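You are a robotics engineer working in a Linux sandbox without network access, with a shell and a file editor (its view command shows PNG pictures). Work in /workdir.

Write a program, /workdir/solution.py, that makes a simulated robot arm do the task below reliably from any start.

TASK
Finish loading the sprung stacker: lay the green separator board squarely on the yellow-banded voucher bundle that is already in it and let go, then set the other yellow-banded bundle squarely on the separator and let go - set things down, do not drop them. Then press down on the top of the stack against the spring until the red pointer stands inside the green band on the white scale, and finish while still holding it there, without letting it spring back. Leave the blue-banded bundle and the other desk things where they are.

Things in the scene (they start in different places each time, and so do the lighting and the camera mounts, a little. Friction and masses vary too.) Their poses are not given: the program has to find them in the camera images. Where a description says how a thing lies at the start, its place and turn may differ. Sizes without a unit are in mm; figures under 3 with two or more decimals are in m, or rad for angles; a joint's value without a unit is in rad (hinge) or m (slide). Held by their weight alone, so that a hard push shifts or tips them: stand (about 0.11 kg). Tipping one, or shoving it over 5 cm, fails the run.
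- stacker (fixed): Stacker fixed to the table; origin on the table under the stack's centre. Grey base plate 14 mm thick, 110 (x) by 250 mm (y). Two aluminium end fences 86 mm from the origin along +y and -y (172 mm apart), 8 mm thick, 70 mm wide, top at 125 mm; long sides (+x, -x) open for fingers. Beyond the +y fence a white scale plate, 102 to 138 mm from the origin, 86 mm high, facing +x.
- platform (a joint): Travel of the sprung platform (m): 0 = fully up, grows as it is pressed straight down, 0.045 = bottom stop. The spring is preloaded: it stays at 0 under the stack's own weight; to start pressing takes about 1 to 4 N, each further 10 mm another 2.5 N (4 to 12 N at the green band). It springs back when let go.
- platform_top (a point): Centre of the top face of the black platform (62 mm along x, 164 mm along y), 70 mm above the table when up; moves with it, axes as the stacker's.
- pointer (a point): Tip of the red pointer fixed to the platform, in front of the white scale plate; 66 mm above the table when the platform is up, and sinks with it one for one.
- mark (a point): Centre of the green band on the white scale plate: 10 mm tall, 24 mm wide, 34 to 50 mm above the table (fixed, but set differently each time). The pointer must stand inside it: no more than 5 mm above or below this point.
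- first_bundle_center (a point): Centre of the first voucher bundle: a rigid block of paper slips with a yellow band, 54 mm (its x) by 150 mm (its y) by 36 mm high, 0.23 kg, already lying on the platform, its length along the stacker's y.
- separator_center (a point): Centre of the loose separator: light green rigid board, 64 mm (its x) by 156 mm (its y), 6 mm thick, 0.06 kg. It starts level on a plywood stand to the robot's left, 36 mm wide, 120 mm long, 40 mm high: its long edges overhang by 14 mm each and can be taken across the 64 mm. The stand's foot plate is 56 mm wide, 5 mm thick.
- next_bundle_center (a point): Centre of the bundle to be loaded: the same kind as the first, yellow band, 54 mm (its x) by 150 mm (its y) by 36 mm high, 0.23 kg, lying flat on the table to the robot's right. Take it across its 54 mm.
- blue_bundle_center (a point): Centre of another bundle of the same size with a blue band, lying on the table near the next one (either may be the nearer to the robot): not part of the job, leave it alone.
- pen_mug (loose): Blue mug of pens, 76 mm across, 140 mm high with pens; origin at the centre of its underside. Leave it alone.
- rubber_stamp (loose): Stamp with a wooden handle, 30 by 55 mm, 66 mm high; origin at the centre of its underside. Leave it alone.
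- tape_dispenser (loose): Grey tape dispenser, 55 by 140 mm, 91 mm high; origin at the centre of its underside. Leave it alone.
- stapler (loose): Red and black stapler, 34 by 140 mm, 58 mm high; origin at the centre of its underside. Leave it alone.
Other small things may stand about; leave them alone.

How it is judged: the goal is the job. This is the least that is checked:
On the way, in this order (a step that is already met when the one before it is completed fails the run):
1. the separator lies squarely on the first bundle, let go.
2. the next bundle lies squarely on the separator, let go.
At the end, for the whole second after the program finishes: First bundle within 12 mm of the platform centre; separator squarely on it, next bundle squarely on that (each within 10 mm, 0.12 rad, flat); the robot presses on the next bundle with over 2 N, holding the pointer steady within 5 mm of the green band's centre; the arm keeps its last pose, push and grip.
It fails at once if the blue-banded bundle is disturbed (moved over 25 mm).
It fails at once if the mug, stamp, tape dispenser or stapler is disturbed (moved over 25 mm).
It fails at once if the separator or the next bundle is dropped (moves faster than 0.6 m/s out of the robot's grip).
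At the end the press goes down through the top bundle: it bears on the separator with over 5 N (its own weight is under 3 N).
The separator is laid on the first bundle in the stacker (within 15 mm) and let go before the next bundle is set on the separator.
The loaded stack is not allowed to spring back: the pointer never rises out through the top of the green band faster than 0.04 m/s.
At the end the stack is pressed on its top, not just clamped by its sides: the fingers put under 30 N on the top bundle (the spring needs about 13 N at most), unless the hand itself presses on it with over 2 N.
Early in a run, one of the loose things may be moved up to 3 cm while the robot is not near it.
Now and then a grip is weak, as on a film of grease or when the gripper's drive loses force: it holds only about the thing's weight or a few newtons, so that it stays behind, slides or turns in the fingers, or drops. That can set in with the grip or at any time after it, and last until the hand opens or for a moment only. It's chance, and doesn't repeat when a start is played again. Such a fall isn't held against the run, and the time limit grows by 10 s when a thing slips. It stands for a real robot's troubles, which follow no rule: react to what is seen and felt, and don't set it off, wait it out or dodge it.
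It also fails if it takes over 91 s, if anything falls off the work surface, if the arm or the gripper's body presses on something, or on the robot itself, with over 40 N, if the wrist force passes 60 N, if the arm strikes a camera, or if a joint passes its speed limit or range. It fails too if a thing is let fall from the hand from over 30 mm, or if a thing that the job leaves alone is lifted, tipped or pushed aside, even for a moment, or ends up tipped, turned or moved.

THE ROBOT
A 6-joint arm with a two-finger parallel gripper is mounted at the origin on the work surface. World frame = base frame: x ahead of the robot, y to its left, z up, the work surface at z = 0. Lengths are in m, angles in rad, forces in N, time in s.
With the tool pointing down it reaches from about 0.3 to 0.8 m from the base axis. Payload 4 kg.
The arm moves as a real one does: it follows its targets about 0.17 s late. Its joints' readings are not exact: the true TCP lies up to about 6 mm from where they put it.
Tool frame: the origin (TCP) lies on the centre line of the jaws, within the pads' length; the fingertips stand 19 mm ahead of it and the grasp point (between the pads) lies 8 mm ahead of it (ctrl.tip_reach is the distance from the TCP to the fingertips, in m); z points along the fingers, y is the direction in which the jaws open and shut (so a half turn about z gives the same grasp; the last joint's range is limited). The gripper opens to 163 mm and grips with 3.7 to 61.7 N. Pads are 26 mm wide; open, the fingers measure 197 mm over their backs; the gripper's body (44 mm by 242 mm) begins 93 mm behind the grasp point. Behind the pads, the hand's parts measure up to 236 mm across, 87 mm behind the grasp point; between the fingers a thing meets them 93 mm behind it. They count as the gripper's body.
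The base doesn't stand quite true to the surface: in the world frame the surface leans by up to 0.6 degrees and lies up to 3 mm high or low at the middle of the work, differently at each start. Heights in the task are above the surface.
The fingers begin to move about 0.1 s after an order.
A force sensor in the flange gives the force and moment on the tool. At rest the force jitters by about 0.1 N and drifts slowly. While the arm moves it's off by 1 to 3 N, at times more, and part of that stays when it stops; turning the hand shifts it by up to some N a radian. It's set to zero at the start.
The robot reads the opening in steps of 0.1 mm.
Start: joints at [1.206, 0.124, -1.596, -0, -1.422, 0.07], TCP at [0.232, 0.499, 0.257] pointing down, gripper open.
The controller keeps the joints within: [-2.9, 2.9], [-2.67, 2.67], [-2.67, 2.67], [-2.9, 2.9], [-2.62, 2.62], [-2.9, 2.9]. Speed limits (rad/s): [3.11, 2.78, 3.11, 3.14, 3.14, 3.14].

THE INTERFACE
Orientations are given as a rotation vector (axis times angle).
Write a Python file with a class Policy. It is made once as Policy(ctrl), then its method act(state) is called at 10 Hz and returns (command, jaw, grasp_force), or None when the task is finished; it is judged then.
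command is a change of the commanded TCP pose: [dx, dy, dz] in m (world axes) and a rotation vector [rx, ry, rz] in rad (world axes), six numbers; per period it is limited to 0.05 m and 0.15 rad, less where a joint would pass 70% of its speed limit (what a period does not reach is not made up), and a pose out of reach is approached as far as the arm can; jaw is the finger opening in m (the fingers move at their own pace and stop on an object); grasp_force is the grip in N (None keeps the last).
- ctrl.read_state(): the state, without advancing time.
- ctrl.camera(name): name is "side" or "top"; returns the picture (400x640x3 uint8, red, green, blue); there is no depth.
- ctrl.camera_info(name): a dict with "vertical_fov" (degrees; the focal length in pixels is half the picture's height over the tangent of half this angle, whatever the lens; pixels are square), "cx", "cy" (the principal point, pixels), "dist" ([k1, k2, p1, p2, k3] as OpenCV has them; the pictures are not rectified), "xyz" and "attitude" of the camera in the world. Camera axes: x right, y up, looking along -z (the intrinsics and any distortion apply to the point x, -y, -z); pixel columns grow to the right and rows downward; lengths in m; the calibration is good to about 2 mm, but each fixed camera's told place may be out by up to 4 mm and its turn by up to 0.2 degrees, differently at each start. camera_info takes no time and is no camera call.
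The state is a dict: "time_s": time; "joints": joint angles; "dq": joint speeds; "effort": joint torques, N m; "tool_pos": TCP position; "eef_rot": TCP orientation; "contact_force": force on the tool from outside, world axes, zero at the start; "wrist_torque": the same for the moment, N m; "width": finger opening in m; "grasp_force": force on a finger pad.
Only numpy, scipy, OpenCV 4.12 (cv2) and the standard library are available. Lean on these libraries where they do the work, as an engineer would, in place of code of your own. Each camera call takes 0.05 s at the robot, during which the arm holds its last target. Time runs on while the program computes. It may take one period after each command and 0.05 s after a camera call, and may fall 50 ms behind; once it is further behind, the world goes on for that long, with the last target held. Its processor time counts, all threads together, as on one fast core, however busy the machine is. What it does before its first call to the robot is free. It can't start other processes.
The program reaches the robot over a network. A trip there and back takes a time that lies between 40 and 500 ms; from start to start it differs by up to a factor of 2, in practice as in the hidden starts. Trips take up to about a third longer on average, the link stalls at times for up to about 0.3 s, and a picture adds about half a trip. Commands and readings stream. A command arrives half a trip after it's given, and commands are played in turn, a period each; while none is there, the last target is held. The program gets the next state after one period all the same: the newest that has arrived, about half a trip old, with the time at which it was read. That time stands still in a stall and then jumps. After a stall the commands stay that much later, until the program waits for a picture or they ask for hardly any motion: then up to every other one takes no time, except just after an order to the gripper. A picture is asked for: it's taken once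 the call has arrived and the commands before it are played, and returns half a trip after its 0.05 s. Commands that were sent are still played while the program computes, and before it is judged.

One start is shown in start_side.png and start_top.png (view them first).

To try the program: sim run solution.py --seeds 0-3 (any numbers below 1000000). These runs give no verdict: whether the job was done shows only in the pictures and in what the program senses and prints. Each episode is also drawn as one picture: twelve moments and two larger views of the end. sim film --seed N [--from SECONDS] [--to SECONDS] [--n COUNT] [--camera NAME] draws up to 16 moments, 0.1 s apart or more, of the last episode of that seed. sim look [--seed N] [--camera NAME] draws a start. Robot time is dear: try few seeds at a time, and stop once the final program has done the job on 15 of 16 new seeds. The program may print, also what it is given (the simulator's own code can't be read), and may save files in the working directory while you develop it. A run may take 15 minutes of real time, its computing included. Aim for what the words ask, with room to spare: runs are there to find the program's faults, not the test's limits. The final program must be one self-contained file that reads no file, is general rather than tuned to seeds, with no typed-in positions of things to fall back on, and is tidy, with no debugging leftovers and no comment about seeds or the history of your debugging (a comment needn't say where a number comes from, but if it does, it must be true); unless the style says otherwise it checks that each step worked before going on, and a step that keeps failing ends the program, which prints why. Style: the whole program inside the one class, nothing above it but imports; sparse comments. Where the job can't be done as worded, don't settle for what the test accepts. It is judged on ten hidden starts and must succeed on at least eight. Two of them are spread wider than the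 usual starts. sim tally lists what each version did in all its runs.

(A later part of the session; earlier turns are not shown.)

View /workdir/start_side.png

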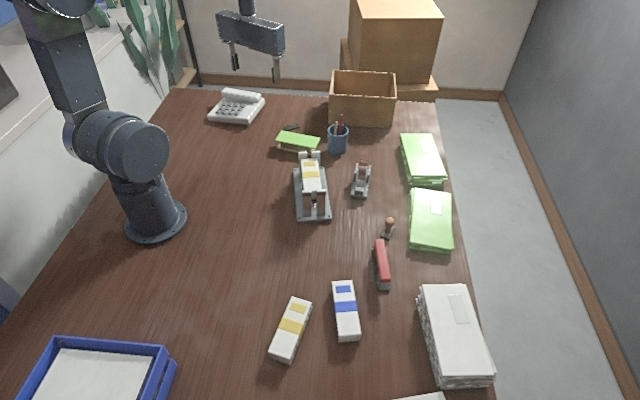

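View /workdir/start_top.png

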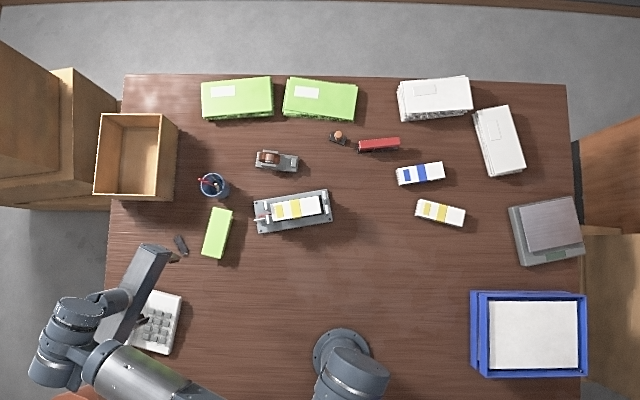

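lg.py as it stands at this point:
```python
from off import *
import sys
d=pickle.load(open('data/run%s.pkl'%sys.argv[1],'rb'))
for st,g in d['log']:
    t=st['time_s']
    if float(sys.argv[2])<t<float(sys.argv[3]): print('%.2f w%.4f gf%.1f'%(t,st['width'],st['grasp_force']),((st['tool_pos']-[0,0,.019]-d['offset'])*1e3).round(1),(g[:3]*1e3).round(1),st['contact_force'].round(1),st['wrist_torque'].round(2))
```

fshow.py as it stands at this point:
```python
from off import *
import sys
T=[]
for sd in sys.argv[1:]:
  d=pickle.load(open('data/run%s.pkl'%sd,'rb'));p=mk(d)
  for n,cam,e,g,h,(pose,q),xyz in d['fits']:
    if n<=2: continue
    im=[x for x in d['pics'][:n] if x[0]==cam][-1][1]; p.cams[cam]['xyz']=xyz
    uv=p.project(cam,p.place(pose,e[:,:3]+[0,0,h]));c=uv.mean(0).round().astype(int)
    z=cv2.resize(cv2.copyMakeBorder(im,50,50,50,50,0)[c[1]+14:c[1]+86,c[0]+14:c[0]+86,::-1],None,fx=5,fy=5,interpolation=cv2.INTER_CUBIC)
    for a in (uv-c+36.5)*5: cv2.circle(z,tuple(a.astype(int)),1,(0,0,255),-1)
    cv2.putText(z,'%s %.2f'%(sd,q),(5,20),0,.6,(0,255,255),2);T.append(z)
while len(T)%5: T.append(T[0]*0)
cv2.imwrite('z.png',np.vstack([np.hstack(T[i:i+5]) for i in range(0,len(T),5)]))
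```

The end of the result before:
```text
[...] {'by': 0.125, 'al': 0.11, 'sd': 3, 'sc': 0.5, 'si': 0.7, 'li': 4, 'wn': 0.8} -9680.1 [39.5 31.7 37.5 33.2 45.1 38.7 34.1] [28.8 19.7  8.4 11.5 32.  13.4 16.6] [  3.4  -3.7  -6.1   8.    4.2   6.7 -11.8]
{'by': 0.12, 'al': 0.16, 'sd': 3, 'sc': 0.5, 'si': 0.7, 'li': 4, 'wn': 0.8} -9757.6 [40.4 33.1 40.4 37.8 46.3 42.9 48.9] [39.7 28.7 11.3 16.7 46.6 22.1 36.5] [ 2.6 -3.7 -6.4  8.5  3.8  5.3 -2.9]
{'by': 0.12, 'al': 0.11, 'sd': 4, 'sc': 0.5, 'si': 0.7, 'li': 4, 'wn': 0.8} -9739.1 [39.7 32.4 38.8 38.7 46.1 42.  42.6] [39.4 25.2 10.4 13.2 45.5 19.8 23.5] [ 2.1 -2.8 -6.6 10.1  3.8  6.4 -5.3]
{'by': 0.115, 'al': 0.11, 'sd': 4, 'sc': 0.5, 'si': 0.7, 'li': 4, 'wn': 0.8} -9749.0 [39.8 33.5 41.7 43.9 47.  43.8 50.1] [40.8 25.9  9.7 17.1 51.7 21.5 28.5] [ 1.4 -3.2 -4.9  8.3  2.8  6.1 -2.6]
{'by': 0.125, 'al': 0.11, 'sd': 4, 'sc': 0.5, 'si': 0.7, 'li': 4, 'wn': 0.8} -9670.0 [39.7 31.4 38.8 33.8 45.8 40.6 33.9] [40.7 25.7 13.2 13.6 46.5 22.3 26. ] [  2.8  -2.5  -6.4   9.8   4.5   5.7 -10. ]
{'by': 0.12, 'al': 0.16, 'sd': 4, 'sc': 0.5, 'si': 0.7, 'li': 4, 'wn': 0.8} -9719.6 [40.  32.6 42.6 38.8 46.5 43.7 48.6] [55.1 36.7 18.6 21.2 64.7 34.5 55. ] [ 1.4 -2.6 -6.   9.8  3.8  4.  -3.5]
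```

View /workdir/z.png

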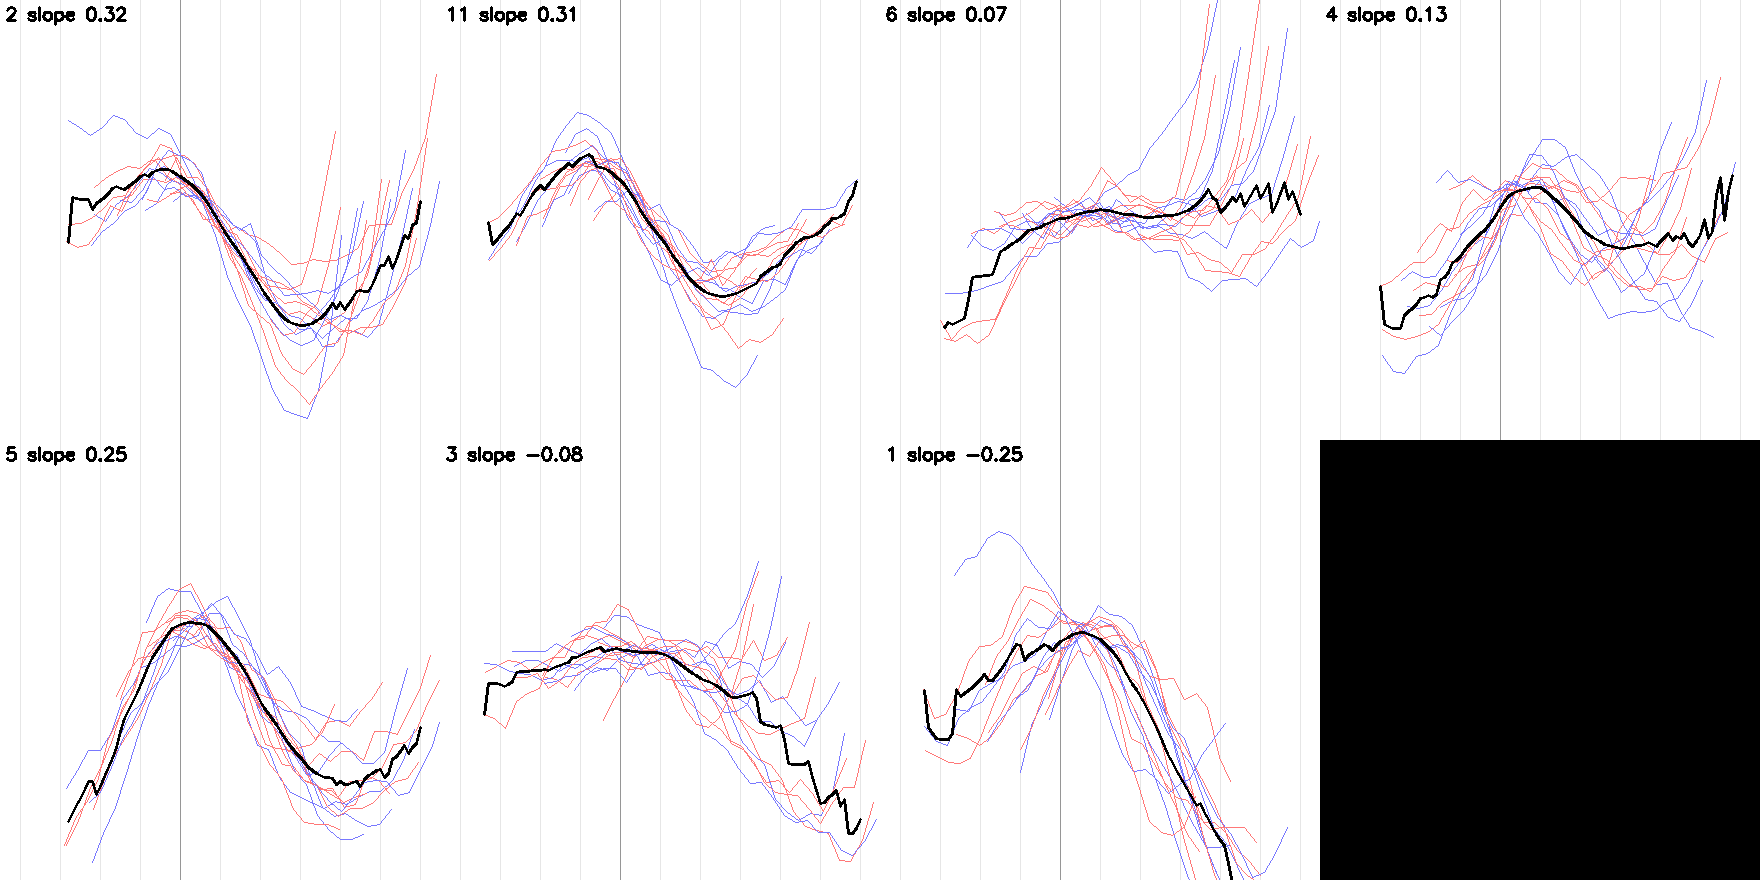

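```bash
cd /workdir; grep -A32 "seed 5: ran" out.txt; grep -A12 "seed 4: ran" out.txt; python3 lg.py 5 29 31.8; python3 lg.py 5 36.3 37.8; echo; python3 lg.py 4 31.5 34;python3 lg.py 4 38.7 40.3; python3 fshow.py 4 5
```

View /workdir/z.png

```text
seed 5: ran (62.28 s, 0.57 s of it while the program computed)
  peaks (forces smoothed over 0.04 s; joint_speed as a share of its limit): {'wrist_N': 9.05, 'joint_speed': 0.41}
  printed:
    6.2 feel_down -> 0.1013 
       fit side 0.104 [-0.7  0.8  0. ] 1.0
    6.6 calibrate -> None [ 0.6 -0.9 -4.7]
    23.6 read_scale -> 0.042 
    26.3 look -> None 
       fit top 0.046 [ 0.4 -0.9  0.2] 1.0
       fit side 0.046 [4.1 2.5 8.5] 0.97
    30.9 feel_down -> None 
    31.4 pick -> 1.0 
       fit side 0.153 [-3.8  2.8 86. ] 0.55
    37.1 feel_down -> 0.1052 
    37.5 set_down -> None 
    40.2 look -> None 
       fit top 0.112 [-0.7 -0.6 -3.4] 1.0
       fit side 0.112 [0.5 2.4 6. ] 0.92
       SQUARE [ 3.2 -5.3 -0.4]
       fit top 0.036 [ 1.3  1.  17.1] 0.86
       fit side 0.036 [ 2.7 -3.4  6.4] 1.0
    45.4 feel_down -> None 
    45.9 pick -> 1.0 
       fit side 0.184 [ 1.3 -4.9  8.1] 0.81
    51.4 feel_down -> 0.1287 
    51.8 set_down -> None 
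    54.6 look -> None 
       fit top 0.148 [0.6 0.3 8.4] 0.99
       fit side 0.148 [-1.   0.1  6.3] 0.86
       SQUARE [ 0.3 -6.3  1.6]
    58.4 feel_down -> 0.1482 
    Holding the stack 24.0 mm down with 8.8 N.
    60.8 press -> None 
seed 4: ran (66.25 s, 0.72 s of it while the program computed)
  peaks (forces smoothed over 0.04 s; joint_speed as a share of its limit): {'wrist_N': 10.2, 'joint_speed': 0.43}
  printed:
    6.2 feel_down -> 0.1038 
       fit side 0.104 [-0.9 -0.9  0. ] 1.0
    6.8 calibrate -> None [ 1.   0.7 -2.2]
    25.0 read_scale -> 0.042 
    28.2 look -> None 
       fit top 0.046 [ 1.  -0.4  1.5] 1.0
       fit side 0.046 [  0.6   2.3 -11.8] 0.97
    32.9 feel_down -> None 
    33.5 pick -> 1.0 
       fit side 0.153 [ -5.3  -1.4 107.2] 0.53
29.05 w0.0880 gf0.0 [385.3 341.9  54.9] [385.7 341.9  53.4] [ 3.4 -0.8  0.1] [-0.05 -0.21 -0.09]
29.15 w0.0880 gf0.0 [385.3 341.8  54.2] [385.7 341.9  52.2] [ 3.4 -1.2  0.2] [-0.05 -0.21 -0.08]
29.25 w0.0880 gf0.0 [385.2 341.7  52.9] [385.7 341.9  51. ] [ 4.1 -0.5  0.4] [-0.03 -0.23 -0.1 ]
29.34 w0.0880 gf0.0 [385.1 341.6  51.7] [385.7 341.9  49.8] [ 3.4 -1.   0.4] [-0.05 -0.21 -0.08]
29.45 w0.0880 gf0.0 [385.  341.6  50.3] [385.7 341.9  48.6] [ 3.7 -1.1  0.1] [-0.04 -0.23 -0.08]
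29.54 w0.0880 gf0.0 [385.1 341.6  49.2] [385.7 341.9  47.4] [ 4.  -1.1 -0.3] [-0.05 -0.22 -0.08]
29.65 w0.0880 gf0.0 [385.1 341.6  48. ] [385.7 341.9  46.2] [ 3.3 -0.8  0.1] [-0.05 -0.22 -0.08]
29.74 w0.0880 gf0.0 [385.1 341.6  46.9] [385.7 341.9  45. ] [ 3.  -0.9  0.3] [-0.05 -0.19 -0.07]
29.84 w0.0880 gf0.0 [385.1 341.6  45.7] [385.7 341.9  43.8] [ 3.6 -1.2  0.6] [-0.03 -0.19 -0.07]
29.94 w0.0880 gf0.0 [385.1 341.6  44.5] [385.7 341.9  42.6] [ 3.7 -1.   0.9] [-0.06 -0.22 -0.07]
30.05 w0.0880 gf0.0 [385.1 341.6  43.2] [385.7 341.9  41.4] [ 4.1 -1.1  0.7] [-0.03 -0.23 -0.09]
30.15 w0.0880 gf0.0 [385.1 341.6  42. ] [385.7 341.9  40.2] [ 3.9 -0.9  0. ] [-0.05 -0.23 -0.09]
30.24 w0.0880 gf0.0 [385.1 341.6  40.9] [385.7 341.9  39. ] [ 4.  -0.9  0.3] [-0.04 -0.23 -0.09]
30.34 w0.0880 gf0.0 [385.1 341.6  39.7] [385.7 341.9  37.8] [ 3.8 -0.5 -0.1] [-0.03 -0.24 -0.1 ]
30.45 w0.0880 gf0.0 [385.1 341.6  38.4] [385.7 341.9  34.3] [ 3.9 -0.3  0.7] [-0.03 -0.24 -0.1 ]
30.55 w0.0880 gf0.0 [385.1 341.7  37.2] [385.7 341.9  33. ] [ 3.9 -0.8  0.6] [-0.03 -0.24 -0.1 ]
30.65 w0.0880 gf0.0 [385.2 341.8  35.2] [385.7 341.9  33. ] [ 4.  -0.4  0.5] [-0.05 -0.23 -0.09]
30.75 w0.0880 gf0.0 [385.  341.6  32.7] [385.7 341.9  33. ] [ 4.4 -0.7  0.2] [-0.04 -0.23 -0.09]
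30.85 w0.0880 gf0.0 [384.8 341.3  31.3] [385.7 341.9  33. ] [ 3.8 -0.8  0.2] [-0.04 -0.23 -0.09]
30.94 w0.0880 gf0.0 [384.9 341.5  31.2] [385.7 341.9  33. ] [ 4.1 -0.4 -0.1] [-0.05 -0.24 -0.1 ]
31.05 w0.0880 gf0.0 [384.9 341.5  31.2] [385.7 341.9  33. ] [ 4.  -0.9 -0.3] [-0.05 -0.25 -0.09]
31.14 w0.0880 gf0.0 [385.  341.5  31.2] [385.7 341.9  33. ] [ 3.6 -0.4  0.1] [-0.05 -0.24 -0.1 ]
31.25 w0.0787 gf0.0 [385.  341.5  31.2] [385.7 341.9  33. ] [ 4.  -0.5  0. ] [-0.04 -0.24 -0.1 ]
31.34 w0.0637 gf30.1 [385.  341.5  31.2] [385.7 341.9  33. ] [ 4.3 -1.2  0.6] [-0.09 -0.25 -0.09]
31.45 w0.0637 gf30.0 [385.  341.5  31.2] [385.7 341.9  33. ] [ 4.  -0.8  0.3] [-0.05 -0.24 -0.09]
31.55 w0.0637 gf30.0 [385.  341.5  31.2] [385.7 341.9  42.7] [ 3.8 -0.9  0.2] [-0.05 -0.23 -0.09]
31.65 w0.0638 gf15.9 [385.  341.5  31.2] [385.7 341.9  62.1] [ 4.1 -0.7 -0. ] [-0.03 -0.24 -0.1 ]
31.74 w0.0638 gf14.0 [384.3 340.8  32.6] [385.7 341.9  91.1] [ 4.8 -1.1 -1.6] [-0.04 -0.28 -0.09]
36.34 w0.0638 gf14.0 [473.5  31.1 112.3] [472.4  31.  106.6] [ 3.8 -7.  -0.1] [-0.43 -0.25 -0.33]
36.44 w0.0638 gf14.0 [473.5  31.1 110.8] [472.4  31.  105. ] [ 3.8 -7.1 -0.1] [-0.44 -0.24 -0.33]
36.54 w0.0638 gf14.0 [473.3  31.1 109. ] [472.4  31.  103.4] [ 4.1 -7.7  0. ] [-0.47 -0.24 -0.35]
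36.63 w0.0638 gf14.0 [473.2  31.1 107.5] [472.4  31.  101.8] [ 3.5 -7.6 -0.8] [-0.44 -0.23 -0.34]
36.74 w0.0638 gf14.4 [473.2  31.1 105.7] [472.4  31.  100.2] [ 3.1 -7.5  0.3] [-0.43 -0.21 -0.34]
36.83 w0.0639 gf14.1 [473.3  31.1 104.7] [472.4  31.   98.6] [ 2.4 -7.5  5.5] [-0.43  0.22 -0.33]
36.94 w0.0639 gf14.1 [473.5  31.1 103.2] [472.4  31.  107.2] [ 2.8 -7.8  5.9] [-0.41  0.23 -0.34]
37.04 w0.0639 gf14.2 [473.4  31.1 101.7] [472.4  31.  107.2] [ 3.2 -7.6  5.8] [-0.38  0.02 -0.35]
37.14 w0.0639 gf14.0 [473.   31.1 101.8] [472.4  31.  107.2] [ 4.1 -7.   5.2] [-0.38 -0.02 -0.34]
37.19 w0.0639 gf14.2 [472.1  30.9 102.4] [472.4  31.  107.2] [ 3.6 -7.4  5.6] [-0.42 -0.04 -0.36]
37.19 w0.0639 gf14.2 [472.1  30.9 102.4] [472.4  31.  107.2] [ 3.6 -7.4  5.6] [-0.42 -0.04 -0.36]
37.43 w0.0719 gf0.0 [471.6  30.9 105.3] [472.4  31.  107.2] [ 3.4 -7.8  0.3] [-0.44 -0.23 -0.33]
37.54 w0.0809 gf0.0 [472.6  31.  106.8] [472.4  31.  107.2] [ 4.1 -7.8  0.3] [-0.47 -0.25 -0.36]
37.63 w0.0819 gf0.0 [472.9  31.  107.5] [472.4  31.  125.4] [ 3.5 -7.7 -0. ] [-0.45 -0.22 -0.36]
37.73 w0.0820 gf0.0 [473.   31.1 107.8] [468.5  30.3 162.7] [ 3.9 -7.4 -0.3] [-0.45 -0.22 -0.34]

31.53 w0.0880 gf0.0 [564.3 337.4  51.7] [564.8 340.2  47.9] [-0.2  5.   1.1] [ 0.04  0.01 -0.05]
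31.62 w0.0880 gf0.0 [564.  337.3  50. ] [564.8 340.2  46.7] [0.3 5.2 0.7] [ 0.04  0.02 -0.04]
31.72 w0.0880 gf0.0 [563.8 337.1  48.2] [564.8 340.2  45.5] [-0.2  5.7  1. ] [ 0.04  0.02 -0.05]
31.82 w0.0880 gf0.0 [563.8 337.1  46.8] [564.8 340.2  44.3] [0.2 5.1 0.9] [ 0.04  0.02 -0.05]
31.93 w0.0880 gf0.0 [563.8 337.1  45.6] [564.8 340.2  43.1] [-0.2  4.9  0.5] [ 0.05  0.01 -0.04]
32.02 w0.0880 gf0.0 [563.9 337.1  44.4] [564.8 340.2  41.9] [0.2 5.9 0.9] [ 0.04  0.02 -0.04]
32.12 w0.0880 gf0.0 [563.8 337.1  43.2] [564.8 340.2  40.7] [-0.4  5.   0.3] [ 0.04  0.01 -0.04]
32.23 w0.0880 gf0.0 [563.8 337.1  41.9] [564.8 340.2  39.5] [-0.2  5.1  0.4] [ 0.04  0.02 -0.04]
32.33 w0.0880 gf0.0 [563.8 337.1  40.7] [564.8 340.2  38.3] [0.3 5.9 0. ] [ 0.07  0.02 -0.06]
32.42 w0.0880 gf0.0 [563.8 337.1  39.6] [564.8 340.2  37.1] [0.  5.3 0.3] [ 0.06  0.01 -0.06]
32.52 w0.0880 gf0.0 [563.8 337.1  38.4] [564.8 340.2  34. ] [-0.1  5.7 -0. ] [ 0.05  0.02 -0.05]
32.62 w0.0880 gf0.0 [563.8 337.1  37.1] [564.8 340.2  34. ] [-0.1  5.5  0.8] [ 0.05  0.01 -0.05]
32.73 w0.0880 gf0.0 [563.9 337.2  35.5] [564.8 340.2  34. ] [0.5 5.6 0.9] [ 0.05  0.01 -0.05]
32.83 w0.0880 gf0.0 [563.8 337.1  33.6] [564.8 340.2  34. ] [-0.   5.7  0.8] [ 0.05  0.02 -0.06]
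32.92 w0.0880 gf0.0 [563.6 337.   32.5] [564.8 340.2  34. ] [-0.1  5.1  0.4] [ 0.04  0.02 -0.05]
33.02 w0.0880 gf0.0 [563.6 337.   32.5] [564.8 340.2  34. ] [0.1 5.4 0.5] [ 0.04  0.01 -0.05]
33.12 w0.0880 gf0.0 [563.7 337.   32.5] [564.8 340.2  34. ] [-0.   5.1  0.8] [ 0.04  0.02 -0.04]
33.23 w0.0837 gf0.0 [563.7 337.   32.5] [564.8 340.2  34. ] [0.  5.2 0.5] [ 0.04  0.02 -0.05]
33.33 w0.0666 gf0.1 [563.7 337.1  32.5] [564.8 340.2  34. ] [0.4 5.7 1. ] [ 0.11  0.01 -0.04]
33.43 w0.0631 gf30.0 [563.7 337.1  32.5] [564.8 340.2  34. ] [-0.1  5.1  1.3] [ 0.05  0.01 -0.06]
33.53 w0.0631 gf30.0 [563.7 337.1  32.5] [564.8 340.2  34. ] [-0.1  5.2  1.7] [ 0.05  0.01 -0.05]
33.62 w0.0631 gf30.0 [563.7 337.1  32.5] [564.8 340.2  43.7] [0.1 5.1 1.2] [ 0.05  0.01 -0.06]
33.73 w0.0631 gf30.0 [563.7 337.1  32.5] [564.8 340.2  63.2] [-0.   4.6  1.4] [ 0.05  0.02 -0.05]
33.83 w0.0631 gf30.0 [563.5 337.   32.9] [564.8 340.2  92.4] [ 0.8  6.  -0.9] [ 0.04 -0.03 -0.05]
33.84 w0.0631 gf30.0 [563.2 336.9  33.3] [564.8 340.2 121.5] [ 1.5  6.4 -1.1] [ 0.05 -0.03 -0.07]
33.84 w0.0631 gf30.0 [563.2 336.9  33.3] [566.8 334.5 141. ] [ 1.5  6.4 -1.1] [ 0.05 -0.03 -0.07]
38.75 w0.0631 gf30.0 [677.3  22.7 115.9] [679.2  22.1 109.6] [ 7.2  7.2 -0.4] [ 0.25 -0.08 -0.08]
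38.87 w0.0631 gf30.0 [677.4  22.8 115. ] [679.2  22.1 108.5] [ 6.5  6.8 -0.4] [ 0.26 -0.07 -0.07]
38.96 w0.0631 gf30.0 [677.1  22.8 113.3] [679.2  22.1 107.5] [ 7.1  6.1 -0.6] [ 0.26 -0.08 -0.07]
39.05 w0.0631 gf30.0 [676.9  22.8 111.5] [679.2  22.1 105.9] [7.5 6.5 0.4] [ 0.26 -0.09 -0.06]
39.16 w0.0631 gf31.4 [676.9  22.6 110. ] [679.2  22.1 104.3] [7.  7.2 2.5] [ 0.27 -0.03 -0.07]
39.25 w0.0631 gf32.5 [677.1  22.6 109.6] [679.2  22.1 113. ] [5.1 7.  6.1] [ 0.28  0.42 -0.08]
39.36 w0.0631 gf32.6 [677.1  22.6 108.6] [679.2  22.1 113. ] [4.2 6.7 6.6] [ 0.2   0.55 -0.06]
39.46 w0.0631 gf32.8 [677.   22.6 107.6] [679.2  22.1 113. ] [5.5 6.4 6.1] [ 0.21  0.32 -0.07]
39.55 w0.0631 gf33.8 [676.8  22.6 107.8] [679.2  22.1 113. ] [9.  7.2 6.1] [ 0.38 -0.37 -0.07]
39.66 w0.0631 gf33.7 [676.3  22.6 109. ] [679.2  22.1 113. ] [9.2 8.7 5.6] [ 0.69 -0.48 -0.07]
39.76 w0.0638 gf0.1 [676.2  22.5 109.9] [679.2  22.1 113. ] [8.  7.2 0.9] [ 0.24 -0.19 -0.07]
39.85 w0.0762 gf0.0 [675.2  22.4 109.8] [679.2  22.1 113. ] [7.4 6.9 0.2] [ 0.24 -0.1  -0.07]
39.97 w0.0815 gf0.0 [675.7  22.4 111.1] [679.2  22.1 113. ] [7.2 7.1 0.2] [ 0.25 -0.11 -0.06]
40.06 w0.0820 gf0.0 [676.4  22.5 112.6] [679.2  22.1 129.7] [6.7 6.9 0.1] [ 0.26 -0.11 -0.07]
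40.17 w0.0820 gf0.0 [676.8  22.5 113.6] [671.3  21.6 164.1] [ 7.6  7.  -0.1] [ 0.24 -0.11 -0.06]
40.19 w0.0820 gf0.0 [676.8  22.5 113.7] [655.5  20.7 182.5] [ 7.4  6.7 -0.1] [ 0.24 -0.14 -0.07]
```

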